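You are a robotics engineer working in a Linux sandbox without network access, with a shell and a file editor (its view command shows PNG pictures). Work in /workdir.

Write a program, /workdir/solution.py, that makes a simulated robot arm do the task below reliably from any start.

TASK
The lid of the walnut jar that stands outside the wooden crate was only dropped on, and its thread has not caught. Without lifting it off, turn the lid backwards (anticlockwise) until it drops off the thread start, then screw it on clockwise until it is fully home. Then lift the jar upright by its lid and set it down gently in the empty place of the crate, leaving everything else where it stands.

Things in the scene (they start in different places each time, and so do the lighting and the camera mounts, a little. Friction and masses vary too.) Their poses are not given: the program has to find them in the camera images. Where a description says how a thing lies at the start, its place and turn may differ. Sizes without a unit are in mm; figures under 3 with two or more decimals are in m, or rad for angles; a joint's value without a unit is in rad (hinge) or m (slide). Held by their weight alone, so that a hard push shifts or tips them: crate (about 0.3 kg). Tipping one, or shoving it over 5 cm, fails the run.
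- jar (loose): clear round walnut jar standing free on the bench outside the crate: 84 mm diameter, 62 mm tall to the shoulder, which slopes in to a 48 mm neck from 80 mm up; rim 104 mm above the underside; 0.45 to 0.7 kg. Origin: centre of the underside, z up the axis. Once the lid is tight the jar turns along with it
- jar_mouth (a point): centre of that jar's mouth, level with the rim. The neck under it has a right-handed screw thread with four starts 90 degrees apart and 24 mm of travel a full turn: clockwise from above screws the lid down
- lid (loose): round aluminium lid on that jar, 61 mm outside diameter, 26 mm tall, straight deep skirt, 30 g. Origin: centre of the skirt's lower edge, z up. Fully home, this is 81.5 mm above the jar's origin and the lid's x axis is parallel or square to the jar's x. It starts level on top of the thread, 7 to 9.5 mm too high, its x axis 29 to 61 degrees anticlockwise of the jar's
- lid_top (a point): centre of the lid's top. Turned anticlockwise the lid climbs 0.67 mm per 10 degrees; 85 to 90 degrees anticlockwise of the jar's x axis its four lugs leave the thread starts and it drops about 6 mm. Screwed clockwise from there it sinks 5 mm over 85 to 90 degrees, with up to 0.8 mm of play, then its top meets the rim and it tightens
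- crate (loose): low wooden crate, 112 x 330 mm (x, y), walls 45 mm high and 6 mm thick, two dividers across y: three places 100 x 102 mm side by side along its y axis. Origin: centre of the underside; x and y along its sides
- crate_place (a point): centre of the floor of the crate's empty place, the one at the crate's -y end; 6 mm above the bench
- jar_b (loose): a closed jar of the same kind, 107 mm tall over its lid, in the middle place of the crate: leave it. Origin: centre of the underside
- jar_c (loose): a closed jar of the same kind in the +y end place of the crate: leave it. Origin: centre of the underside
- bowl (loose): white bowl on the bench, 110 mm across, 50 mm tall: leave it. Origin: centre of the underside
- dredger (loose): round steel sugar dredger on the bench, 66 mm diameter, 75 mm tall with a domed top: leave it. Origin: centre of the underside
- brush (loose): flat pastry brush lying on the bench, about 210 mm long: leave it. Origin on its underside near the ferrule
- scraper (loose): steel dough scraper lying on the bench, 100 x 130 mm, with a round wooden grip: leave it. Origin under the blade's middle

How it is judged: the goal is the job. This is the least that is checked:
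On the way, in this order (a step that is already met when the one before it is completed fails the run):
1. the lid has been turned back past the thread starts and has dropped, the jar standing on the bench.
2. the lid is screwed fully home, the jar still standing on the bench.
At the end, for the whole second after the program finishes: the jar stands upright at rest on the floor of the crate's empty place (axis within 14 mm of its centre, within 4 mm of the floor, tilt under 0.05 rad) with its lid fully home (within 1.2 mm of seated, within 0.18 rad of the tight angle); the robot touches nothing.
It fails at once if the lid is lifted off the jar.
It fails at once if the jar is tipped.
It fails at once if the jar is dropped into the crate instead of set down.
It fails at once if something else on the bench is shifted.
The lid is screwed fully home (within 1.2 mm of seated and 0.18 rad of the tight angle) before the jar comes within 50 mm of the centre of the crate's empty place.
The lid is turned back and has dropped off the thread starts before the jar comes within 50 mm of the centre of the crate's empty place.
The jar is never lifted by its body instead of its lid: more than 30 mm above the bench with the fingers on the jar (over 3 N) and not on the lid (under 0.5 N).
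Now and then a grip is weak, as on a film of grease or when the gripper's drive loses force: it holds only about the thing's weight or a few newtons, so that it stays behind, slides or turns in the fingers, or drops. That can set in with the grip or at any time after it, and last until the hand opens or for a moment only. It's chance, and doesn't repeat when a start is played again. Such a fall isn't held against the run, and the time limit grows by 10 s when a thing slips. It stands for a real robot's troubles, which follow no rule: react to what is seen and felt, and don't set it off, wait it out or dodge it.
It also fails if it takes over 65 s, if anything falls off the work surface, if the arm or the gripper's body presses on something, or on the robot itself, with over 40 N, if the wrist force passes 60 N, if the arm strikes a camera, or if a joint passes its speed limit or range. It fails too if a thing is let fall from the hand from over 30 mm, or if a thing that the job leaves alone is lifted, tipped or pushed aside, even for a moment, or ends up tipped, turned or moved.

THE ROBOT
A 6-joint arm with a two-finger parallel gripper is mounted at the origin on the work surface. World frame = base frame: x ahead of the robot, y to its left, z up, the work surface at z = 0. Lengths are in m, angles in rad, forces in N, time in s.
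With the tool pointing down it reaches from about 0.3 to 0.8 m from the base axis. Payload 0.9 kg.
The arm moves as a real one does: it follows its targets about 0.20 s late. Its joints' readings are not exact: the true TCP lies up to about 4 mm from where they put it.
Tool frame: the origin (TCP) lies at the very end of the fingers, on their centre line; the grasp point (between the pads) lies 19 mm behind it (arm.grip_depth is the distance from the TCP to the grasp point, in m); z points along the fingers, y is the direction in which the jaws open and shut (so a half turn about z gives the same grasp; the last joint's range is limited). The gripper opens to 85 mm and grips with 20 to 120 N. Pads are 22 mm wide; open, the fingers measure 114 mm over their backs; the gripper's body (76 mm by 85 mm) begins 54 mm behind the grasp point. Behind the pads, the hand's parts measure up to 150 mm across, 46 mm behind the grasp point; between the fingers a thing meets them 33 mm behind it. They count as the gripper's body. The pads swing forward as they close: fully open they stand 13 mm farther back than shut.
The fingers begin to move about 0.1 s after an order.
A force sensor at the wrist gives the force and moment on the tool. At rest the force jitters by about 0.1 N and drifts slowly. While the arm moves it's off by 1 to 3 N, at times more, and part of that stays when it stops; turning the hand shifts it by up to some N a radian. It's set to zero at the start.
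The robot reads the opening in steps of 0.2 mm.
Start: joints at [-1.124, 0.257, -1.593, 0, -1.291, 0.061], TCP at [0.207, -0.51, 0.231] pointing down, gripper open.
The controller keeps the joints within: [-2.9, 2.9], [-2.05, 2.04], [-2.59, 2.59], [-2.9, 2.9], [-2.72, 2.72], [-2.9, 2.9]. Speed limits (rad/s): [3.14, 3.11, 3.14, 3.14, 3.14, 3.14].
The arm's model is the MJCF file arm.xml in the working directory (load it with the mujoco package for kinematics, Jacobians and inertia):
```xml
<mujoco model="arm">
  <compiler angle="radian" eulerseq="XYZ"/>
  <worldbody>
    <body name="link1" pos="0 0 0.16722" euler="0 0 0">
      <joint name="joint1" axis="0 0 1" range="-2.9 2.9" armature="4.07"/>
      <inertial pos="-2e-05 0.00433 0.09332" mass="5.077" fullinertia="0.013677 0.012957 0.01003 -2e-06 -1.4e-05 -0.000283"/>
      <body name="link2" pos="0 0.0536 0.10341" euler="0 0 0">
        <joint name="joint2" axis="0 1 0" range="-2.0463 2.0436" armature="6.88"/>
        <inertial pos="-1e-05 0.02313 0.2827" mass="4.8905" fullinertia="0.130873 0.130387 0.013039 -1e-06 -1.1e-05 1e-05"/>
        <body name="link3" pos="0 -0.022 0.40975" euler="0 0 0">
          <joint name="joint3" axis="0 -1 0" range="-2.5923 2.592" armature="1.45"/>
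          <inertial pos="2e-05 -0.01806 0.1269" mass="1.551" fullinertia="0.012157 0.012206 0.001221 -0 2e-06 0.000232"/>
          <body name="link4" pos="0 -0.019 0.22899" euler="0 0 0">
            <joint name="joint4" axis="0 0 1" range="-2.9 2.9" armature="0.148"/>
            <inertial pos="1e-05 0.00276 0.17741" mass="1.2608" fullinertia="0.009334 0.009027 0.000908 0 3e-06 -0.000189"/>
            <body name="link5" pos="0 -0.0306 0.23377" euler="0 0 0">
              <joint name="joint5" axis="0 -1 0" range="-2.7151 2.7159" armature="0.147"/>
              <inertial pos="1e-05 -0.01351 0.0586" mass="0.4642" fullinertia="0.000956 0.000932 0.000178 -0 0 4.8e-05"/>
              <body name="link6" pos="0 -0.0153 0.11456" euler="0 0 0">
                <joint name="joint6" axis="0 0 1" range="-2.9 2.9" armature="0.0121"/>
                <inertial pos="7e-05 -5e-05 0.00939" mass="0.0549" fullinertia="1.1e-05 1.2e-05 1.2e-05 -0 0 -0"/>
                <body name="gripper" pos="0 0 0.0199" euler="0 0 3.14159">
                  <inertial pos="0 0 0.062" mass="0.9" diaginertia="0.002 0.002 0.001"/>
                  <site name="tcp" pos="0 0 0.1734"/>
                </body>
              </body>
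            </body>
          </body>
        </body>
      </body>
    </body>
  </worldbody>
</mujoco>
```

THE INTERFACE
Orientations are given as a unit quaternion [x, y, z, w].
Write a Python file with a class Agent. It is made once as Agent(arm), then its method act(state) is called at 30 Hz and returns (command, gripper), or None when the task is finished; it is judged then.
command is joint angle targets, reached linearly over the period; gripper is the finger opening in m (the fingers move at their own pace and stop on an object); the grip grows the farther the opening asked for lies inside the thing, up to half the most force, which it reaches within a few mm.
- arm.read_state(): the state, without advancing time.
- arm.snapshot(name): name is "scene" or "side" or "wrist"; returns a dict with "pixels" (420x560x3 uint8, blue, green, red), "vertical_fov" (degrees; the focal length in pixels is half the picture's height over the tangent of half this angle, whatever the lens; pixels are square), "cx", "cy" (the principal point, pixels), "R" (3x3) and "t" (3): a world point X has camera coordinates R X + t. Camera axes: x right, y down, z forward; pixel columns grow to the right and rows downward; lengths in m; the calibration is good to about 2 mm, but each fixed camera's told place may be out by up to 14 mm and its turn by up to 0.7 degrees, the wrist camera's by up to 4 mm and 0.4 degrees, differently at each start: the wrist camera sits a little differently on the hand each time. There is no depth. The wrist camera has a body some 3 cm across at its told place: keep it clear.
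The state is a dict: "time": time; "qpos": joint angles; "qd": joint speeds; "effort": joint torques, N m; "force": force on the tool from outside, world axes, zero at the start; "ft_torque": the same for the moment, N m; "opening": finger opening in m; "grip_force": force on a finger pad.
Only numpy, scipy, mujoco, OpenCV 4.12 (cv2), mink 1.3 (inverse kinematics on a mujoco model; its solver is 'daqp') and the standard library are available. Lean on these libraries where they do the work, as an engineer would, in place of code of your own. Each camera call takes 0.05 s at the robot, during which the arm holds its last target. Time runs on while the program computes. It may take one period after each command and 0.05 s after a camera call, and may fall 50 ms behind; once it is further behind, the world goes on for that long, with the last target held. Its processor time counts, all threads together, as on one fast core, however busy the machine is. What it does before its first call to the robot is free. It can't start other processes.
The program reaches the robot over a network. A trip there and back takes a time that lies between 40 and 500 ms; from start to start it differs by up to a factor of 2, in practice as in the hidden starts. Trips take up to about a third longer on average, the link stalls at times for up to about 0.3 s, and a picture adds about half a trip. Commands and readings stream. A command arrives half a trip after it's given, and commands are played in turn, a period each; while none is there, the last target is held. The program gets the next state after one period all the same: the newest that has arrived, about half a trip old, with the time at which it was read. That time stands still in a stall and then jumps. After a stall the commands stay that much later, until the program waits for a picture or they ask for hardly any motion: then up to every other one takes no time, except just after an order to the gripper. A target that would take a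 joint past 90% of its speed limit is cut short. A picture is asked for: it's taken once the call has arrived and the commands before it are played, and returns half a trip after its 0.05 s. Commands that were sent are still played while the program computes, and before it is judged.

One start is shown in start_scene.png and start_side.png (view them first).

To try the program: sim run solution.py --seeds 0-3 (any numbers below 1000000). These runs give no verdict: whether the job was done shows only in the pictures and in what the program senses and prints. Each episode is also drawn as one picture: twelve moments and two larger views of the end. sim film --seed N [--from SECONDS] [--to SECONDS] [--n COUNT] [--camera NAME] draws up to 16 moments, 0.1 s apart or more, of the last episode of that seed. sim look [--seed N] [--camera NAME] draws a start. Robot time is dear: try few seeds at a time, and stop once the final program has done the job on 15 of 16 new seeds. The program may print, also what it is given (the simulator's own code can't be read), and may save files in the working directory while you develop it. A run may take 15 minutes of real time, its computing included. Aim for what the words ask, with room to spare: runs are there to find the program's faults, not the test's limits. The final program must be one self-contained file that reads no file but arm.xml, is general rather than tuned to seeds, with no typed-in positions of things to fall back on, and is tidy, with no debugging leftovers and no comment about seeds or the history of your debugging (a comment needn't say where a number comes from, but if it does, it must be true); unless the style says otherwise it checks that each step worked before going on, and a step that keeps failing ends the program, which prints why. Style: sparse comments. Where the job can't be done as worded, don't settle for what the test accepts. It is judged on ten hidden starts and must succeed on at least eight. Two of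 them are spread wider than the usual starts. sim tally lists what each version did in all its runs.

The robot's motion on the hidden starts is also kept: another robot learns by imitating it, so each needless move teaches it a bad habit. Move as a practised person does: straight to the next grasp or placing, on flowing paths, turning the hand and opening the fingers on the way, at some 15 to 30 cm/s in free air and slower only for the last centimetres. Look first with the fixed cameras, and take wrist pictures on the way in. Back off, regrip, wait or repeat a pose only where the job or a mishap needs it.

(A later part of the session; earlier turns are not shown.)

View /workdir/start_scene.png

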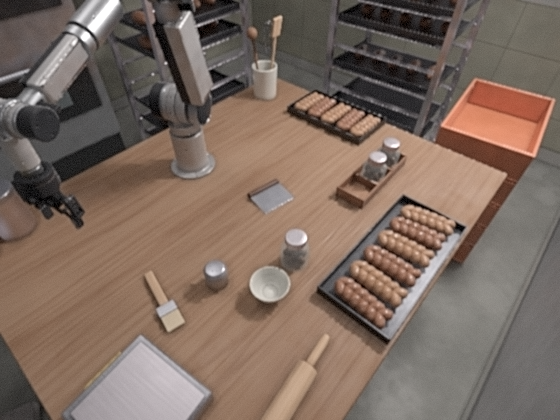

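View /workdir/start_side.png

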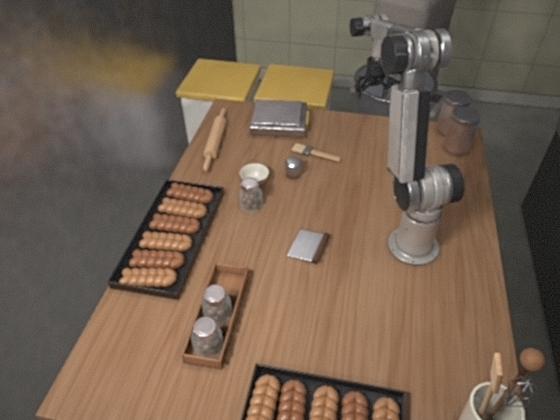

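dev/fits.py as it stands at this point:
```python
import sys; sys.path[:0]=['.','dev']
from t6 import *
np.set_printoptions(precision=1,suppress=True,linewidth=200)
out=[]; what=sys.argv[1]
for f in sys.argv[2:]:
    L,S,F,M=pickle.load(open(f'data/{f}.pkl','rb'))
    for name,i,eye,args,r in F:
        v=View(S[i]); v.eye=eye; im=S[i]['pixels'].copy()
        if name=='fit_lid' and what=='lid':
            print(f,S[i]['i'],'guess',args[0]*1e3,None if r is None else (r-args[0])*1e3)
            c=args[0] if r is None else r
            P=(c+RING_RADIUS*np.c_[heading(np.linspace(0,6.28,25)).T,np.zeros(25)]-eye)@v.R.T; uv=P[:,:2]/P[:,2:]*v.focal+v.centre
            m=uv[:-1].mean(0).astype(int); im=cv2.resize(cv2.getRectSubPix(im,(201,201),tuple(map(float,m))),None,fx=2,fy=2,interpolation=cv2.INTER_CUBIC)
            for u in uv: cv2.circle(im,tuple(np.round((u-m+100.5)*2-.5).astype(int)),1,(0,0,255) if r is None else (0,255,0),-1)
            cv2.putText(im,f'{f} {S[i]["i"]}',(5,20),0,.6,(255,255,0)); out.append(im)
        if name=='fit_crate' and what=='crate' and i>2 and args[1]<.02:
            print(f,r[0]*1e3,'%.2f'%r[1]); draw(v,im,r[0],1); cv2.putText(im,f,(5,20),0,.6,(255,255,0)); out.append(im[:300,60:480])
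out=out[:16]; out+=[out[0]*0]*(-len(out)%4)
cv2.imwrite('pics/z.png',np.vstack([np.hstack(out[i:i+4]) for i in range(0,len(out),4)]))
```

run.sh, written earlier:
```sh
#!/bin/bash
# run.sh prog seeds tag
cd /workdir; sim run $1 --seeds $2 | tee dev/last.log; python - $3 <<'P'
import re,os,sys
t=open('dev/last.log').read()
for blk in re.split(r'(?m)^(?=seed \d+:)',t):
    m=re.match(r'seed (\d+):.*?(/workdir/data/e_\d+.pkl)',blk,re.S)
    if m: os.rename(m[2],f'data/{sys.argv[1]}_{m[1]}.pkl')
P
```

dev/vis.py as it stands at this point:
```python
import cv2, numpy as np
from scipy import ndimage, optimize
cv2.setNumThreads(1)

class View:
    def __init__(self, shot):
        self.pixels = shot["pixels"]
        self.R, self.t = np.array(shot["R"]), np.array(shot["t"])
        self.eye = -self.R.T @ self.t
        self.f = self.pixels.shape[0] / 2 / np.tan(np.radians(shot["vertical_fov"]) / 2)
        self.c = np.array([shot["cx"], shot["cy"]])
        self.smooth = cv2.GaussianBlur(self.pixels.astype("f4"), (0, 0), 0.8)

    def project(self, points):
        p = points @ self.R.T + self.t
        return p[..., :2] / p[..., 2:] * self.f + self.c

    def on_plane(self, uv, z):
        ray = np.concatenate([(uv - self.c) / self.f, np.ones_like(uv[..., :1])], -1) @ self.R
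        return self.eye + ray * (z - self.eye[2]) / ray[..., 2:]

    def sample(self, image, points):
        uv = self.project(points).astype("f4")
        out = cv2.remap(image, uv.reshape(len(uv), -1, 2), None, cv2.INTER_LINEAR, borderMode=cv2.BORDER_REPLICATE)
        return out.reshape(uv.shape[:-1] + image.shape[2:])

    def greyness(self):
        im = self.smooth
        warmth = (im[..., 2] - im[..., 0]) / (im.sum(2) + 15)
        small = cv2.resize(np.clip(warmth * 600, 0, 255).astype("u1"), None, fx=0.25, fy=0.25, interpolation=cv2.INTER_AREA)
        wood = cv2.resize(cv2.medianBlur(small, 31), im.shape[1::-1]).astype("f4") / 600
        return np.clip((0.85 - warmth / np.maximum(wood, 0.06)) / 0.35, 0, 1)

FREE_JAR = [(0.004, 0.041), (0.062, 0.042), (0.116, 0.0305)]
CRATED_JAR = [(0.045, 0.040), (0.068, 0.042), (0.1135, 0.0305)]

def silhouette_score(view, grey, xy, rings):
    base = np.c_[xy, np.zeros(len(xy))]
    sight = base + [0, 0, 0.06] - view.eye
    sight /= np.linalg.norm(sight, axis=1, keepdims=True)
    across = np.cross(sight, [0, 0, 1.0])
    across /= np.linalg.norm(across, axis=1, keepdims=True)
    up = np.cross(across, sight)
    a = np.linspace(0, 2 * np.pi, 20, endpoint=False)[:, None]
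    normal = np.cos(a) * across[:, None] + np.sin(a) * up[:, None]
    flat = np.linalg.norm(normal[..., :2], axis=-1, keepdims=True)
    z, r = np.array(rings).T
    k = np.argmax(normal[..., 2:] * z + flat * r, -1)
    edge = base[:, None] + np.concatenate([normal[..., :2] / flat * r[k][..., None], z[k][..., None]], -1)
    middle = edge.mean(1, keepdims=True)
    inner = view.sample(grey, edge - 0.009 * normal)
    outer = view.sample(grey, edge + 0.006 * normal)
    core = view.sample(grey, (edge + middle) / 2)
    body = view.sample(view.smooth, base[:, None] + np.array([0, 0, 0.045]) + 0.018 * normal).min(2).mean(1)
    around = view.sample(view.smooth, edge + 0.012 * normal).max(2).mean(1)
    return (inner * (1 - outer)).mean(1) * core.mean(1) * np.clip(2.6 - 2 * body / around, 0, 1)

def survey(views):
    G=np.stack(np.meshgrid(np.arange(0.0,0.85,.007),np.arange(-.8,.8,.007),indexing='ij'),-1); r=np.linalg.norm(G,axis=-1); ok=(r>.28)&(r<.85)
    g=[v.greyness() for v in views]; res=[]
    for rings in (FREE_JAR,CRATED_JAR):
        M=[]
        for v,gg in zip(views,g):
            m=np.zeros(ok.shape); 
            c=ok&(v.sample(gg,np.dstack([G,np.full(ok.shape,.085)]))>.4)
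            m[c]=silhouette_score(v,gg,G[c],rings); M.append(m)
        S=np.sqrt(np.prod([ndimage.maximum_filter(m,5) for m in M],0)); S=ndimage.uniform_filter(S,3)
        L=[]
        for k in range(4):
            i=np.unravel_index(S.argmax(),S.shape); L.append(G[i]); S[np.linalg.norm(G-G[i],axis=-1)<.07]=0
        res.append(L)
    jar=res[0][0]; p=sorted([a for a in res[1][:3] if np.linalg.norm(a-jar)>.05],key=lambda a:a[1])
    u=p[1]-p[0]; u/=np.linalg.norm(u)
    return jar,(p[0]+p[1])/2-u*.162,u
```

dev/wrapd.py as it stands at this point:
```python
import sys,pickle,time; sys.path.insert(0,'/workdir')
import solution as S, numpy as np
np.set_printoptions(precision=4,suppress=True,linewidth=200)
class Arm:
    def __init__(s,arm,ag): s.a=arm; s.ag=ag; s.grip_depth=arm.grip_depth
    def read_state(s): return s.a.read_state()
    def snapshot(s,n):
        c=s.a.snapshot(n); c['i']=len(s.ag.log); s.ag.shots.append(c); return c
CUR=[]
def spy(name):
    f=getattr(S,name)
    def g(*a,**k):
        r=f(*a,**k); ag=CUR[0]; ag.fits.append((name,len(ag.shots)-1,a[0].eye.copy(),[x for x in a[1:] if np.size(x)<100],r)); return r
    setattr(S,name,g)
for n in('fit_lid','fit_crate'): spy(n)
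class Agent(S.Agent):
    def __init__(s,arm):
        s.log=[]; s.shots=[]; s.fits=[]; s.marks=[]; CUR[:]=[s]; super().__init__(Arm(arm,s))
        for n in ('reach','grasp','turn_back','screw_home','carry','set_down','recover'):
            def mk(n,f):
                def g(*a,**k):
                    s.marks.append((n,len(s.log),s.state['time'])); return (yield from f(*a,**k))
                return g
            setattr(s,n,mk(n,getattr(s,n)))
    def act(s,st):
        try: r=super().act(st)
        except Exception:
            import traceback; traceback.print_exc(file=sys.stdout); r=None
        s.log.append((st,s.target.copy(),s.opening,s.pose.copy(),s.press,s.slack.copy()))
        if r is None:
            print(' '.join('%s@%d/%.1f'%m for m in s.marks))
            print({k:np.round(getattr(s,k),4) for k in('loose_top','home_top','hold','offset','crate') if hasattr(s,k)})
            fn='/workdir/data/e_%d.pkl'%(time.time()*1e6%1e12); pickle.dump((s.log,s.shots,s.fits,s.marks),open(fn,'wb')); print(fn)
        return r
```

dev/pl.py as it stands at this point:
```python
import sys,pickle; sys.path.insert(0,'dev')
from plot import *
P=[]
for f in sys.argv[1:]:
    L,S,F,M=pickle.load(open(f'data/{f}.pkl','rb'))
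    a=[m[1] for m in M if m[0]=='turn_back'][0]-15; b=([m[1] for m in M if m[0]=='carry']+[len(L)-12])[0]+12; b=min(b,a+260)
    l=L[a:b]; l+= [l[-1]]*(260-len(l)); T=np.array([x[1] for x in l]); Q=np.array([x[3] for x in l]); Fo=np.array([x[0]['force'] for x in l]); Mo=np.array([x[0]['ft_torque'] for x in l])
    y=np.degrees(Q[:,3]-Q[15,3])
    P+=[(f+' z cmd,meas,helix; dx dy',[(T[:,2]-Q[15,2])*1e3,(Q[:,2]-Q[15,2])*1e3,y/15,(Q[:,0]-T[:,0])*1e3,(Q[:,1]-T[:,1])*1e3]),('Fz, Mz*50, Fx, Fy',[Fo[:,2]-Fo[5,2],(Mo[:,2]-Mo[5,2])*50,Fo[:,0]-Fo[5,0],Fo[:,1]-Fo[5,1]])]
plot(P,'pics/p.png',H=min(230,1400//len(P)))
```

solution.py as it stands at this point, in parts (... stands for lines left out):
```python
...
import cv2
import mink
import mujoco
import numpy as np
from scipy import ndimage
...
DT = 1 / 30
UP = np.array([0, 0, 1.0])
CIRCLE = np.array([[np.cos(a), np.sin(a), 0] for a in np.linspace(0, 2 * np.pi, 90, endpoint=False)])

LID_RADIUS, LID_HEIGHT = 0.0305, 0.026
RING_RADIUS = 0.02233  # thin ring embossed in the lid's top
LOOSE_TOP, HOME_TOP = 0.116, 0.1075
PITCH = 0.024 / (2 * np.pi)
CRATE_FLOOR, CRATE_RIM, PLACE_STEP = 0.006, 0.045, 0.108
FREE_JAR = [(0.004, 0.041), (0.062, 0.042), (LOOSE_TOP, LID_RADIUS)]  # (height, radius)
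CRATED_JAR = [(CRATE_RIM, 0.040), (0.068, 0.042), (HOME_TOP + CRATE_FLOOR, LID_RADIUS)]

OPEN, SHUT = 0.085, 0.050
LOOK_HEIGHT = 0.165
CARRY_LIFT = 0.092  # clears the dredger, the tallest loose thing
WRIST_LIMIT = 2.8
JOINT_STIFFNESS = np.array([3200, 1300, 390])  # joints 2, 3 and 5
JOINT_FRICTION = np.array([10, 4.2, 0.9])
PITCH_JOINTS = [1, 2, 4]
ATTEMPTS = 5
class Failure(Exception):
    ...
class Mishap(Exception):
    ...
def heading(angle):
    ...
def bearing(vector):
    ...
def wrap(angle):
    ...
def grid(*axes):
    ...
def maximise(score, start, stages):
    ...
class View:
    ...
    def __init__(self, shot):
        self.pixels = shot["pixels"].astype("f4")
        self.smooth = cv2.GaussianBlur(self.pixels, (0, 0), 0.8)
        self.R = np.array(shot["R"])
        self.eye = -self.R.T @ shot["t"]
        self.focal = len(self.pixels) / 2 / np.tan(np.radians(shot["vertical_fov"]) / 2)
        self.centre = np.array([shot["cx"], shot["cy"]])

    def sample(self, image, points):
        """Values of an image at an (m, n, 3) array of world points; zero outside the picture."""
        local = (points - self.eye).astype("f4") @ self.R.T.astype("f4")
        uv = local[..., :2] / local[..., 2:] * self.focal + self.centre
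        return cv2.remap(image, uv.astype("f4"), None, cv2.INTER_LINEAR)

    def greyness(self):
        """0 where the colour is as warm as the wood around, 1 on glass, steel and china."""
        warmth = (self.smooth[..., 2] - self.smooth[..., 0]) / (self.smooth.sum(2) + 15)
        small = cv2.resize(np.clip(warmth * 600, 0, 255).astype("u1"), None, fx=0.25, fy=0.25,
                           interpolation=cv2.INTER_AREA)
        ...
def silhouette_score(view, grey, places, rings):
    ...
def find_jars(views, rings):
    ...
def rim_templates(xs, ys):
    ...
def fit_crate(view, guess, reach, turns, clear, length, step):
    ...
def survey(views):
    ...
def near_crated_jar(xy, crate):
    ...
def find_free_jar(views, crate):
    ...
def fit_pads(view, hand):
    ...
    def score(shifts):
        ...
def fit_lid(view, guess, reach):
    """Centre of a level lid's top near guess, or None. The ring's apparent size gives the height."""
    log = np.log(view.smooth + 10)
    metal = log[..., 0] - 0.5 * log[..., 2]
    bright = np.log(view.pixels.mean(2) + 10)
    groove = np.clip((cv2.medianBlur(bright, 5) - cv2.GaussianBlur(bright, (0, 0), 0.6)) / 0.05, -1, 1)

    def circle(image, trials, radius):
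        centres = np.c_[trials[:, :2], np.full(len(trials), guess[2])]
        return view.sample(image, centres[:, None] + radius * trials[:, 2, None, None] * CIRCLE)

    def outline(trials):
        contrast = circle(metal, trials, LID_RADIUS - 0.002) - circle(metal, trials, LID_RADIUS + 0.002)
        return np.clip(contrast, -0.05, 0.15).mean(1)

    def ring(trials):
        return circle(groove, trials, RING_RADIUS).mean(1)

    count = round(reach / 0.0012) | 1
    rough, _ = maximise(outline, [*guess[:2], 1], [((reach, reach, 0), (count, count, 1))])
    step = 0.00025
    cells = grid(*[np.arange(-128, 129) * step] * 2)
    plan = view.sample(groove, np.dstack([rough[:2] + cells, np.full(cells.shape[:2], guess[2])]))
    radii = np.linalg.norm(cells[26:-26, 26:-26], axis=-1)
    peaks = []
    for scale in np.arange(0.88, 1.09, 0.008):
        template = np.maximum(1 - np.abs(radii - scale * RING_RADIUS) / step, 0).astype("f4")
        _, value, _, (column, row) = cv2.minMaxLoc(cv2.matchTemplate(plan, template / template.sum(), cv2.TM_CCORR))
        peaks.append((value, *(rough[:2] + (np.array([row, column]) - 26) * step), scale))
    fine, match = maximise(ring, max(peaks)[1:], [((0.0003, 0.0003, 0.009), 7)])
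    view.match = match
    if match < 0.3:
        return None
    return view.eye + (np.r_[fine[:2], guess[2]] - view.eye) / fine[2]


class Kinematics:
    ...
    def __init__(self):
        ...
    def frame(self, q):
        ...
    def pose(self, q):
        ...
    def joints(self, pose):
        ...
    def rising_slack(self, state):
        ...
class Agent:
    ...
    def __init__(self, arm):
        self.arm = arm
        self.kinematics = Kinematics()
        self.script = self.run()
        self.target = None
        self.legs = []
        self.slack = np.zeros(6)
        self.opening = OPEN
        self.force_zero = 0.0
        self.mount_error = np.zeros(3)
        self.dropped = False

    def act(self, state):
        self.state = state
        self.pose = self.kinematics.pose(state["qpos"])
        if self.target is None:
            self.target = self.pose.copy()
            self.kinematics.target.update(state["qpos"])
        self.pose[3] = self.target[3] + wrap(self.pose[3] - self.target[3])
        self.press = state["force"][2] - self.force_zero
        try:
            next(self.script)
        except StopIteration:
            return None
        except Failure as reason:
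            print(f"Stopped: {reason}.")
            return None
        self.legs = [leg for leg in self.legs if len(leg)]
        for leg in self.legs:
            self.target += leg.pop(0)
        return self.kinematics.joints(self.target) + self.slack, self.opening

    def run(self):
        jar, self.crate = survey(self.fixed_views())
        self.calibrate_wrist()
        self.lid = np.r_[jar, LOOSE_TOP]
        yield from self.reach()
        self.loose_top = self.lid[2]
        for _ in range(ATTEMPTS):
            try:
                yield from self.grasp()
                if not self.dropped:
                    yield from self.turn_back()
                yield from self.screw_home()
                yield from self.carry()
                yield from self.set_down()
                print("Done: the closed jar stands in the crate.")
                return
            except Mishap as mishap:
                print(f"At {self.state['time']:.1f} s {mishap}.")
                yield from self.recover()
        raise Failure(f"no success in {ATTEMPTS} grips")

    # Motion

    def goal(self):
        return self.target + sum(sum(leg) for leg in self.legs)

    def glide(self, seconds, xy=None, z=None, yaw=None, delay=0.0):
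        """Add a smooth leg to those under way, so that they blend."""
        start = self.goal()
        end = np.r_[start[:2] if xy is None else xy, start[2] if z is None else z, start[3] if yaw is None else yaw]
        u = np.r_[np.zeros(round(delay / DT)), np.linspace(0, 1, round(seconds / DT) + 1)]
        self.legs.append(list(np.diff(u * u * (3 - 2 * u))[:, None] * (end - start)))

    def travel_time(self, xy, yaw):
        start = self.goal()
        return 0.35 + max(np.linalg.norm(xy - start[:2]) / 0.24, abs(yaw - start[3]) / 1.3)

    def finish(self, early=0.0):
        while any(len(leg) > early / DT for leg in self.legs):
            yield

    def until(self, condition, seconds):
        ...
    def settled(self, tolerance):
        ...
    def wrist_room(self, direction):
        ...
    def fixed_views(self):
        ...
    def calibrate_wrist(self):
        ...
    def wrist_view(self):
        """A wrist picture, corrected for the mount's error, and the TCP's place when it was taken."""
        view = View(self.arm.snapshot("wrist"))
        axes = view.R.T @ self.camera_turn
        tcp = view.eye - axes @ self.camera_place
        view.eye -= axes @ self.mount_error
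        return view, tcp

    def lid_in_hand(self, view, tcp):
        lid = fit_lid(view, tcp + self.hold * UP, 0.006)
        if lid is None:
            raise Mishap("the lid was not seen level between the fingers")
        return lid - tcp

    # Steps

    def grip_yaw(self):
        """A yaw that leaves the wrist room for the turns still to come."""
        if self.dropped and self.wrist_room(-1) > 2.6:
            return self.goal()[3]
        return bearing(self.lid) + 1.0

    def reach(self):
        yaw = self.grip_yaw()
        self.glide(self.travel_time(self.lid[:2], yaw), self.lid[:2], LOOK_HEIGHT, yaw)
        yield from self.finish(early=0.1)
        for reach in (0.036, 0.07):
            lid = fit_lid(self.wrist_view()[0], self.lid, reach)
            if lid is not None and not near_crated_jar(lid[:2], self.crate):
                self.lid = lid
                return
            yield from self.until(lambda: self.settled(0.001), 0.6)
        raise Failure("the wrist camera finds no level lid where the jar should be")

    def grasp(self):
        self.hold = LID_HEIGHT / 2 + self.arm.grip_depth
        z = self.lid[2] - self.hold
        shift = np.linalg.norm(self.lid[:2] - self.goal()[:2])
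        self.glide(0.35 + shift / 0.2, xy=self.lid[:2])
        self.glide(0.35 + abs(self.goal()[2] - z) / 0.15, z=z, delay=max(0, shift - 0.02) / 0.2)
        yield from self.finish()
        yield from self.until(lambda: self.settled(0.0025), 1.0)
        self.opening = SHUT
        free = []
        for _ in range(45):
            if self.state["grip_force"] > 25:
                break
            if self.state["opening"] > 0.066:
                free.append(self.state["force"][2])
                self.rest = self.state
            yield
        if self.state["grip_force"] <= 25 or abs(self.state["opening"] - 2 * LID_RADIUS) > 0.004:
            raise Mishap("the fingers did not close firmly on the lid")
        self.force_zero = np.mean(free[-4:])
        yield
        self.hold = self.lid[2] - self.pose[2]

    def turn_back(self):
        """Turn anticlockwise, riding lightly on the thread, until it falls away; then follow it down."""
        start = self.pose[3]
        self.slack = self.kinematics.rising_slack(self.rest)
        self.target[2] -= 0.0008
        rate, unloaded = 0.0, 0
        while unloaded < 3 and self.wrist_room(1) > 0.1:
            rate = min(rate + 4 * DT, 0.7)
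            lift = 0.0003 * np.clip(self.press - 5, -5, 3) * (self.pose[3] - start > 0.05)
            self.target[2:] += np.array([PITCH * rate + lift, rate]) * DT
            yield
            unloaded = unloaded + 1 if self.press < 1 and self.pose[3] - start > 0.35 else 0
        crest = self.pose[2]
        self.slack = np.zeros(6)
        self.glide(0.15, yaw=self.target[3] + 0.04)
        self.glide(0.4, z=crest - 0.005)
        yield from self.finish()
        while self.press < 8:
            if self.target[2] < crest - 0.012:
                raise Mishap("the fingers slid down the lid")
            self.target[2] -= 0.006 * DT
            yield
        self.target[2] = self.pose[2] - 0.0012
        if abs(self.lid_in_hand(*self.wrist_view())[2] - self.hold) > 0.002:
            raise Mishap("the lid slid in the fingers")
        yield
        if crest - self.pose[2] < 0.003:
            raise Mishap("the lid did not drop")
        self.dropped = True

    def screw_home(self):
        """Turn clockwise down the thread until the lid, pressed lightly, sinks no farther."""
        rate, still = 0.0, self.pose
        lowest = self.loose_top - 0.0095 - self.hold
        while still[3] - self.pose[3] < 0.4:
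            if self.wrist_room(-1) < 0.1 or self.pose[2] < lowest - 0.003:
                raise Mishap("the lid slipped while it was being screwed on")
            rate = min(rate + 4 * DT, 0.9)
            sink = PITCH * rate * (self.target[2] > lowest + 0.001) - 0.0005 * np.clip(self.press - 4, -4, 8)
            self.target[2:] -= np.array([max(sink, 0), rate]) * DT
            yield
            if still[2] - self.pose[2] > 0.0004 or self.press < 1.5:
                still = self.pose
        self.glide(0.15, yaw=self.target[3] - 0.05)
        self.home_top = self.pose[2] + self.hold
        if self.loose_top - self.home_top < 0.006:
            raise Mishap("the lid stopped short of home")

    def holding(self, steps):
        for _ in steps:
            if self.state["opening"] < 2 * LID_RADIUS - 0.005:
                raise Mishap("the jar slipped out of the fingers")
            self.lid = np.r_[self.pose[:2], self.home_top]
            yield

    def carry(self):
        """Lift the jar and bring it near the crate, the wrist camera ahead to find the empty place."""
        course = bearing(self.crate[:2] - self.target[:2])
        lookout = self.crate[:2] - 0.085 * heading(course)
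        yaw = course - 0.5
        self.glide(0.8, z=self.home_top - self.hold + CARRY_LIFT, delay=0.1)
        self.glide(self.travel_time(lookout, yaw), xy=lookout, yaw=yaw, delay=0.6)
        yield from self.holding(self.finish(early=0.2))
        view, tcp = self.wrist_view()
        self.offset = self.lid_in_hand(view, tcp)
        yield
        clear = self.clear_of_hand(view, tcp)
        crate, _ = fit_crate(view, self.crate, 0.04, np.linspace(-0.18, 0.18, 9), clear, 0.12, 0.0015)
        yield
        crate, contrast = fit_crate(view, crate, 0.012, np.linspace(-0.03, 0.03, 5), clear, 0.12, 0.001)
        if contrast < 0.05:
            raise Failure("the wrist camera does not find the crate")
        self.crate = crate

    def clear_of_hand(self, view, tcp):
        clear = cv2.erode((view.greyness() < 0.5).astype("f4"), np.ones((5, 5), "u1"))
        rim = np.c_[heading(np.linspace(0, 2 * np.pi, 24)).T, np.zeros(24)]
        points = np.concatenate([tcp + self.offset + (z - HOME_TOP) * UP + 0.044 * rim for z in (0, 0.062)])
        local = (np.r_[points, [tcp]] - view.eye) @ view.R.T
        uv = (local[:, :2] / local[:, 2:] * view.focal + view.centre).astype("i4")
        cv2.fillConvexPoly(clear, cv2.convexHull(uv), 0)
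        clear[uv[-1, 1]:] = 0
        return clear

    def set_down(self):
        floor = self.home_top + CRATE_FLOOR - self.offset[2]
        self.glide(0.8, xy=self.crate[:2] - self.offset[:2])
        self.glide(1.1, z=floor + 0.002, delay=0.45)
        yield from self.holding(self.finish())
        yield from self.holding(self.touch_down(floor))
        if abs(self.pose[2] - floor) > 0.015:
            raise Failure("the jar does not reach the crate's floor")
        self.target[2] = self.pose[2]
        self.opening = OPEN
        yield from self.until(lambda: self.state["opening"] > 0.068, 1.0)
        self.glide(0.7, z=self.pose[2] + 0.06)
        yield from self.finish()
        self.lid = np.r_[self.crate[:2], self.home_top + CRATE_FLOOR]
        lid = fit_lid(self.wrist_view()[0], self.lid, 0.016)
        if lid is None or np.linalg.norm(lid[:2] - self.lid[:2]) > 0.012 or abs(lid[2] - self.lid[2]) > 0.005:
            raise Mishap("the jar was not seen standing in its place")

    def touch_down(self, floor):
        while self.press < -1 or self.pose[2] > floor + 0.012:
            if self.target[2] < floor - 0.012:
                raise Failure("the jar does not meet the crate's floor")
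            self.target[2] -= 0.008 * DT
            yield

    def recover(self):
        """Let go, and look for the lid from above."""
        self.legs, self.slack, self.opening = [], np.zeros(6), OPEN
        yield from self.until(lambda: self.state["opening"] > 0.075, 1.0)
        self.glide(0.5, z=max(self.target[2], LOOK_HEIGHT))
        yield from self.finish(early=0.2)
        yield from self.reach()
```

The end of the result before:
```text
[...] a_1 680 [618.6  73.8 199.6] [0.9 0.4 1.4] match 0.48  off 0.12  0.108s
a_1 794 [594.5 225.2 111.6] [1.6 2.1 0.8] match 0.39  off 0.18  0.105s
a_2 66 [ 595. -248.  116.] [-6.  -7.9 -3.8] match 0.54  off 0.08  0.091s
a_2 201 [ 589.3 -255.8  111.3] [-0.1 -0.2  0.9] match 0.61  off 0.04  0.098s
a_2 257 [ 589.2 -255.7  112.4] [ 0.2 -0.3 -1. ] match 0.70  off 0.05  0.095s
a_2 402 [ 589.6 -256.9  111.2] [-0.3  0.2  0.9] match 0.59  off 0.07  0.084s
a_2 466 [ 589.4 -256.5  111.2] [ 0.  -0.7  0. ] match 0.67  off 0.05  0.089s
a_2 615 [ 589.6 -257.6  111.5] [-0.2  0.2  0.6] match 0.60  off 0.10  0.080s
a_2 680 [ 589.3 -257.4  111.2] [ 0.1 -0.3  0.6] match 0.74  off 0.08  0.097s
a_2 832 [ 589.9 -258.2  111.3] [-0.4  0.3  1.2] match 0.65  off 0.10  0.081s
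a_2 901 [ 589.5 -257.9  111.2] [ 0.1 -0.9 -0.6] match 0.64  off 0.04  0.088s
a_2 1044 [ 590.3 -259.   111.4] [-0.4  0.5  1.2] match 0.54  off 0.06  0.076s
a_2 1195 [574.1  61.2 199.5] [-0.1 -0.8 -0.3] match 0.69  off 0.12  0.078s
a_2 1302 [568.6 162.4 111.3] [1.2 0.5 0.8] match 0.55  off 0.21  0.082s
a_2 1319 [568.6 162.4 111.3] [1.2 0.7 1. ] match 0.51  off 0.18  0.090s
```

```bash
cd /workdir; python - <<'E'
s=open('solution.py').read()
s=s.replace("    view.match = match\n    if match < 0.3:","    if match < 0.24:").replace("(0, 0), 0.6)) / 0.05","(0, 0), 0.6)) / 0.04").replace("np.arange(0.88, 1.09, 0.008)","np.arange(0.9, 1.06, 0.008)")
s=s.replace("    def circle(image, trials, radius):","    def circle(image, trials, radius, points=CIRCLE):").replace("trials[:, 2, None, None] * CIRCLE)","trials[:, 2, None, None] * points)")
s=s.replace("""        contrast = circle(metal, trials, LID_RADIUS - 0.002) - circle(metal, trials, LID_RADIUS + 0.002)
        return np.clip(contrast, -0.05, 0.15).mean(1)""","""        inside, outside = (circle(metal, trials, LID_RADIUS + gap, CIRCLE[::2]) for gap in (-0.002, 0.002))
        return np.clip(inside - outside, -0.05, 0.15).mean(1)""")
s=s.replace("""    def sample(self, image, points):
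        \"\"\"Values of an image at an (m, n, 3) array of world points; zero outside the picture.\"\"\"
        local = (points - self.eye).astype("f4") @ self.R.T.astype("f4")
        uv = local[..., :2] / local[..., 2:] * self.focal + self.centre
        return cv2.remap(image, uv.astype("f4"), None, cv2.INTER_LINEAR)
""","""    def project(self, points):
        local = (points - self.eye) @ self.R.T
        return local[..., :2] / local[..., 2:] * self.focal + self.centre

    def sample(self, image, points):
        \"\"\"Values of an image at an (m, n, 3) array of world points; zero outside the picture.\"\"\"
        return cv2.remap(image, self.project(points).astype("f4"), None, cv2.INTER_LINEAR)
""")
s=s.replace("CRATE_FLOOR, CRATE_RIM,","CREST = 0.0105  # height of the lid above home where it leaves the thread starts\nCRATE_FLOOR, CRATE_RIM,")
s=s.replace("        self.dropped = False\n\n    def act","        self.crest_top = None\n        self.lifted = False\n\n    def act")
a=s.index("    def run(self):"); b=s.index("    # Motion")
s=s[:a]+'''    def run(self):
        jar, self.crate = survey(self.fixed_views())
        self.calibrate_wrist()
        self.lid = np.r_[jar, LOOSE_TOP]
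        yield from self.reach(LOOK_HEIGHT)
        for _ in range(ATTEMPTS):
            try:
                yield from self.grasp()
                if self.crest_top is None:
                    yield from self.turn_back()
                if not self.in_crate(0.03):
                    yield from self.screw_home()
                yield from self.carry()
                yield from self.set_down()
            except Mishap as mishap:
                print(f"At {self.state['time']:.1f} s {mishap}.")
                yield from self.recover()
            if self.in_crate(0.011) and abs(self.lid[2] - self.home_top - CRATE_FLOOR) < 0.004:
                print("Done: the closed jar stands in the crate.")
                return
        raise Failure(f"no success in {ATTEMPTS} grips")

    def in_crate(self, tolerance):
        return np.linalg.norm(self.lid[:2] - self.crate[:2]) < tolerance

'''+s[b:]
a=s.index("    def lid_in_hand")
s=s[:a]+'''    def lid_in_hand(self, view, tcp):
        """The lid's top relative to the TCP; as it was gripped, if the picture does not tell."""
        lid = fit_lid(view, tcp + self.hold * UP, 0.006)
        return self.hold * UP if lid is None else lid - tcp

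    def look_for_lid(self, reach):
        lid = fit_lid(self.wrist_view()[0], self.lid, reach)
        if lid is None or near_crated_jar(lid[:2], self.crate):
            return False
        self.lid = lid
        return True

    def look_for_crate(self):
        view, tcp = self.wrist_view()
        self.offset = self.lid_in_hand(view, tcp)
        yield
        clear = cv2.erode((view.greyness() < 0.5).astype("f4"), np.ones((5, 5), "u1"))
        jar = np.concatenate([tcp + self.offset + (z - HOME_TOP) * UP + 0.044 * CIRCLE for z in (0, 0.062, HOME_TOP)])
        cv2.fillConvexPoly(clear, cv2.convexHull(view.project(jar).astype("i4")), 0)
        clear[int(view.project(tcp)[1]):] = 0
        yield
        crate, _ = fit_crate(view, self.crate, 0.042, np.linspace(-0.16, 0.16, 9), clear, 0.09, 0.002)
        yield
        crate, match = fit_crate(view, crate, 0.01, np.linspace(-0.03, 0.03, 5), clear, 0.09, 0.001)
        if match > 0.4:
            self.crate = crate
        return match > 0.4

    # Steps

    def reach(self, height):
        """Come over the lid, with room in the wrist for the turns still to come, and find it exactly."""
        yaw = bearing(self.lid) + 1.0
        if self.crest_top is not None:
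            needed = max(self.lid[2] - self.crest_top + CREST, 0) / PITCH + 1.2
            yaw = min(self.goal()[3] + max(needed - self.wrist_room(-1), 0), max(yaw, self.goal()[3]))
        self.glide(self.travel_time(np.r_[self.lid[:2], height, yaw]), self.lid[:2], height, yaw)
        yield from self.finish(early=0.1)
        if self.look_for_lid(0.036):
            return
        self.glide(0.6, z=LOOK_HEIGHT + 0.03)
        yield from self.until(lambda: self.settled(0.002), 1.2)
        if self.look_for_lid(0.08):
            return
        self.lid[:2] = find_free_jar(self.fixed_views(), self.crate)
        self.glide(self.travel_time(np.r_[self.lid[:2], LOOK_HEIGHT, yaw]), self.lid[:2], LOOK_HEIGHT)
        yield from self.finish()
        if not self.look_for_lid(0.04):
            raise Failure("the wrist camera finds no upright jar")

    def grasp(self):
        self.lifted = False
        z = self.lid[2] - LID_HEIGHT / 2 - self.arm.grip_depth
        shift = np.linalg.norm(self.lid[:2] - self.goal()[:2])
        self.glide(0.35 + shift / 0.2, xy=self.lid[:2])
        self.glide(0.35 + abs(self.goal()[2] - z) / 0.15, z=z, delay=max(0, shift - 0.02) / 0.2)
        yield from self.finish()
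        yield from self.until(lambda: self.settled(0.004), 1.0)
        self.opening = SHUT
        free = [self.state["force"][2]]
        for _ in range(45):
            if self.state["grip_force"] > 25:
                break
            if self.state["opening"] > 0.066:
                free.append(self.state["force"][2])
            yield
        if self.state["grip_force"] <= 25 or abs(self.state["opening"] - 2 * LID_RADIUS) > 0.004:
            raise Mishap("the fingers did not close firmly on the lid")
        self.force_zero = np.mean(free[-4:])
        yield
        self.hold = self.lid[2] - self.pose[2]

    def turn_back(self):
        while self.wrist_room(1) > 0.4:
            yield from self.ride_up()
            crest = self.pose[2]
            yield from self.follow_down(crest)
            if crest - self.pose[2] > 0.003:
                self.crest_top = crest + self.hold
                self.lid[2] = self.pose[2] + self.hold
                return
        raise Mishap("the lid did not drop")

    def ride_up(self):
        """Turn anticlockwise, bearing lightly on the thread, until it no longer bears."""
        start = self.pose[3]
        self.slack = self.kinematics.rising_slack(self.state)
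        self.target[2] -= 0.0008
        rate, unloaded = 0.0, 0
        while unloaded < 3 and self.wrist_room(1) > 0.1:
            turned = self.pose[3] - start
            rate = min(rate + 4 * DT, 0.7)
            relief = 0.0003 * np.clip(self.press - 5, -5, 3) if turned > 0.05 else 0
            self.target[2:] += np.array([PITCH * rate + relief, rate]) * DT
            yield
            unloaded = unloaded + 1 if self.press < 1 and turned > 0.3 else 0
        self.slack = np.zeros(6)
        self.glide(0.15, yaw=self.target[3] + 0.04)

    def follow_down(self, crest):
        self.glide(0.4, z=crest - 0.0055)
        while self.press < 9:
            if self.target[2] < crest - 0.011:
                raise Mishap("the fingers slid down the lid")
            if not self.legs:
                self.target[2] -= 0.004 * DT
            yield
        self.legs = []
        self.target[2] = self.pose[2] - 0.001
        yield
        if abs(self.lid_in_hand(*self.wrist_view())[2] - self.hold) > 0.003:
            raise Mishap("the lid slid in the fingers")
        yield

    def screw_home(self):
        """Turn clockwise down the thread until the lid, pressed lightly, has stopped sinking for a while."""
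        home = self.crest_top - CREST - self.hold
        rate, still = 0.0, self.pose
        while still[3] - self.pose[3] < 0.35:
            if self.wrist_room(-1) < 0.1 or self.pose[2] < home - 0.003:
                raise Mishap("the lid slipped while it was being screwed on")
            rate = min(rate + 4 * DT, 0.9)
            sink = PITCH * rate * (self.target[2] > home) - 0.0005 * np.clip(self.press - 4, -4, 8)
            self.target[2:] -= np.array([max(sink, 0), rate]) * DT
            yield
            if still[2] - self.pose[2] > 0.0004 or self.press < 1.5:
                still = self.pose
        self.glide(0.15, yaw=self.target[3] - 0.05)
        self.home_top = self.lid[2] = self.pose[2] + self.hold
        if self.pose[2] > home + 0.0015:
            raise Mishap("the lid stopped short of home")

    def holding(self, steps):
        """Run the steps while the jar stays in the fingers, keeping track of where it would fall."""
        while self.state["opening"] > 2 * LID_RADIUS - 0.005:
            self.lid[:2] = self.pose[:2]
            try:
                yield next(steps)
            except StopIteration as end:
                return end.value
        raise Mishap("the jar slipped out of the fingers")

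    def carry(self):
        """Lift the jar and head for the crate, finding its empty place with the wrist camera on the way."""
        self.lifted = True
        yaw = self.crate[2] - 0.5
        height = self.home_top - self.hold + CARRY_LIFT
        self.glide(0.8, z=height, delay=0.1)
        self.glide(self.travel_time(np.r_[self.crate[:2], self.goal()[2], yaw]), self.crate[:2], yaw=yaw, delay=0.6)
        yield from self.holding(self.finish(early=0.42))
        if (yield from self.holding(self.look_for_crate())):
            return
        self.glide(0.6, xy=self.crate[:2] - 0.07 * heading(self.crate[2]))
        yield from self.holding(self.until(lambda: self.settled(0.002), 1.5))
        if not (yield from self.holding(self.look_for_crate())):
            raise Failure("the wrist camera does not find the crate")

    def set_down(self):
        floor = self.home_top + CRATE_FLOOR - self.offset[2]
        place = self.crate[:2] - self.offset[:2]
        shift = np.linalg.norm(place - self.target[:2])
        self.glide(0.35 + shift / 0.2, xy=place)
        self.glide(1.1, z=floor + 0.002, delay=shift / 0.2)
        yield from self.holding(self.touch_down(floor))
        self.legs = []
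        self.target[2] = self.pose[2]
        self.opening = OPEN
        yield from self.until(lambda: self.state["opening"] > 0.063, 1.0)
        self.glide(0.7, z=self.pose[2] + 0.06)
        yield from self.finish()
        self.lid[2] = self.home_top + CRATE_FLOOR
        if not self.look_for_lid(0.016):
            raise Mishap("the jar was not seen standing in its place")

    def touch_down(self, floor):
        """Go on down until the crate has taken the jar's weight."""
        while self.pose[2] > floor + 0.02 or self.press < (0 if self.pose[2] < floor + 0.003 else 4):
            if self.target[2] < floor - 0.012:
                raise Failure("the jar does not meet the crate's floor")
            if not self.legs:
                self.target[2] -= 0.008 * DT
            yield

    def recover(self):
        """Let go, and find the lid again."""
        self.legs, self.slack, self.opening = [], np.zeros(6), OPEN
        if not self.lifted:
            yield from self.until(lambda: self.state["opening"] > 0.066, 1.0)
            yield from self.reach(self.lid[2] - 0.015)
            return
        self.glide(0.4, z=max(self.target[2], LOOK_HEIGHT))
        yield from self.finish(early=0.1)
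        yield from self.reach(LOOK_HEIGHT)
'''
s=s.replace('''    def travel_time(self, xy, yaw):
        start = self.goal()
        return 0.35 + max(np.linalg.norm(xy - start[:2]) / 0.24, abs(yaw - start[3]) / 1.3)''','''    def travel_time(self, pose):
        way = pose - self.goal()
        return 0.35 + max(np.linalg.norm(way[:3]) / 0.24, abs(way[3]) / 1.3)''')
s=s.replace('''        self.legs = [leg for leg in self.legs if len(leg)]
        for leg in self.legs:
            self.target += leg.pop(0)
''','''        for leg in self.legs:
            self.target += leg.pop(0)
        self.legs = [leg for leg in self.legs if leg]
''')
open('solution.py','w').write(s)
s=open('dev/wrapd.py').read().replace("'loose_top'","'crest_top'").replace("if hasattr(s,k)","if getattr(s,k,None) is not None")
open('dev/wrapd.py','w').write(s)
s=open('dev/pl.py').read().replace("+12; b=min","; b=min").replace("260","200")
open('dev/pl.py','w').write(s)
E
dev/run.sh dev/wrapd.py 2-5 b;python dev/pl.py b_2 b_3 b_4 b_5;  python dev/fits.py crate b_2 b_3 b_4 b_5
```

View /workdir/pics/p.png

View /workdir/pics/z.png

```text
seed 2: ran (17.91 s, 0.29 s of it while the program computed)
  peaks (forces smoothed over 0.04 s; joint_speed as a share of its limit): {'wrist_N': 17.24, 'joint_speed': 0.28}
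  printed:
    Done: the closed jar stands in the crate.
    reach@0/0.0 grasp@67/3.0 turn_back@113/4.7 screw_home@204/8.1 carry@294/11.0 set_down@369/13.8
    {'crest_top': np.float64(0.1152), 'home_top': np.float64(0.1048), 'hold': np.float64(0.031), 'offset': array([-0.001 , -0.001 ,  0.0309]), 'crate': array([0.568 , 0.1616, 1.3211])}
    /workdir/data/e_219111474588.pkl
seed 3: ran (18.41 s, 0.48 s of it while the program computed)
  peaks (forces smoothed over 0.04 s; joint_speed as a share of its limit): {'wrist_N': 25.23, 'joint_speed': 0.35}
  printed:
    Done: the closed jar stands in the crate.
    reach@0/0.0 grasp@61/3.1 turn_back@109/5.0 screw_home@178/7.5 carry@272/10.6 set_down@348/13.4
    {'crest_top': np.float64(0.1151), 'home_top': np.float64(0.1046), 'hold': np.float64(0.0311), 'offset': array([ 0.0003, -0.0001,  0.0322]), 'crate': array([0.5138, 0.1581, 1.6158])}
    /workdir/data/e_219117983131.pkl
seed 4: ran (18.04 s, 0.27 s of it while the program computed)
  peaks (forces smoothed over 0.04 s; joint_speed as a share of its limit): {'wrist_N': 12.81, 'joint_speed': 0.28}
  printed:
    Done: the closed jar stands in the crate.
    reach@0/0.0 grasp@76/3.2 turn_back@128/5.2 screw_home@202/7.8 carry@292/10.8 set_down@375/13.8
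    {'crest_top': np.float64(0.1157), 'home_top': np.float64(0.1053), 'hold': np.float64(0.031), 'offset': array([ 0.0002, -0.0003,  0.0315]), 'crate': array([0.4984, 0.2984, 1.3197])}
    /workdir/data/e_219116180193.pkl
seed 5: ran (17.52 s, 0.28 s of it while the program computed)
  peaks (forces smoothed over 0.04 s; joint_speed as a share of its limit): {'wrist_N': 17.68, 'joint_speed': 0.36}
  printed:
    Done: the closed jar stands in the crate.
    reach@0/0.0 grasp@62/3.1 turn_back@111/5.0 screw_home@169/7.1 carry@260/10.1 set_down@329/12.8
    {'crest_top': np.float64(0.1177), 'home_top': np.float64(0.1071), 'hold': np.float64(0.0312), 'offset': array([-0.0008, -0.0004,  0.0298]), 'crate': array([0.571 , 0.2105, 1.4501])}
    /workdir/data/e_219109208914.pkl
seed 2 drawn, picture: /workdir/pics/film_28_2.png
seed 3 drawn, picture: /workdir/pics/film_28_3.png
seed 4 drawn, picture: /workdir/pics/film_28_4.png
seed 5 drawn, picture: /workdir/pics/film_28_5.png
4 run
b_2 [ 568.   161.6 1321.1] 0.96
b_3 [ 513.8  158.1 1615.8] 1.18
b_4 [ 498.4  298.4 1319.7] 1.03
b_5 [ 571.   210.5 1450.1] 0.67
```

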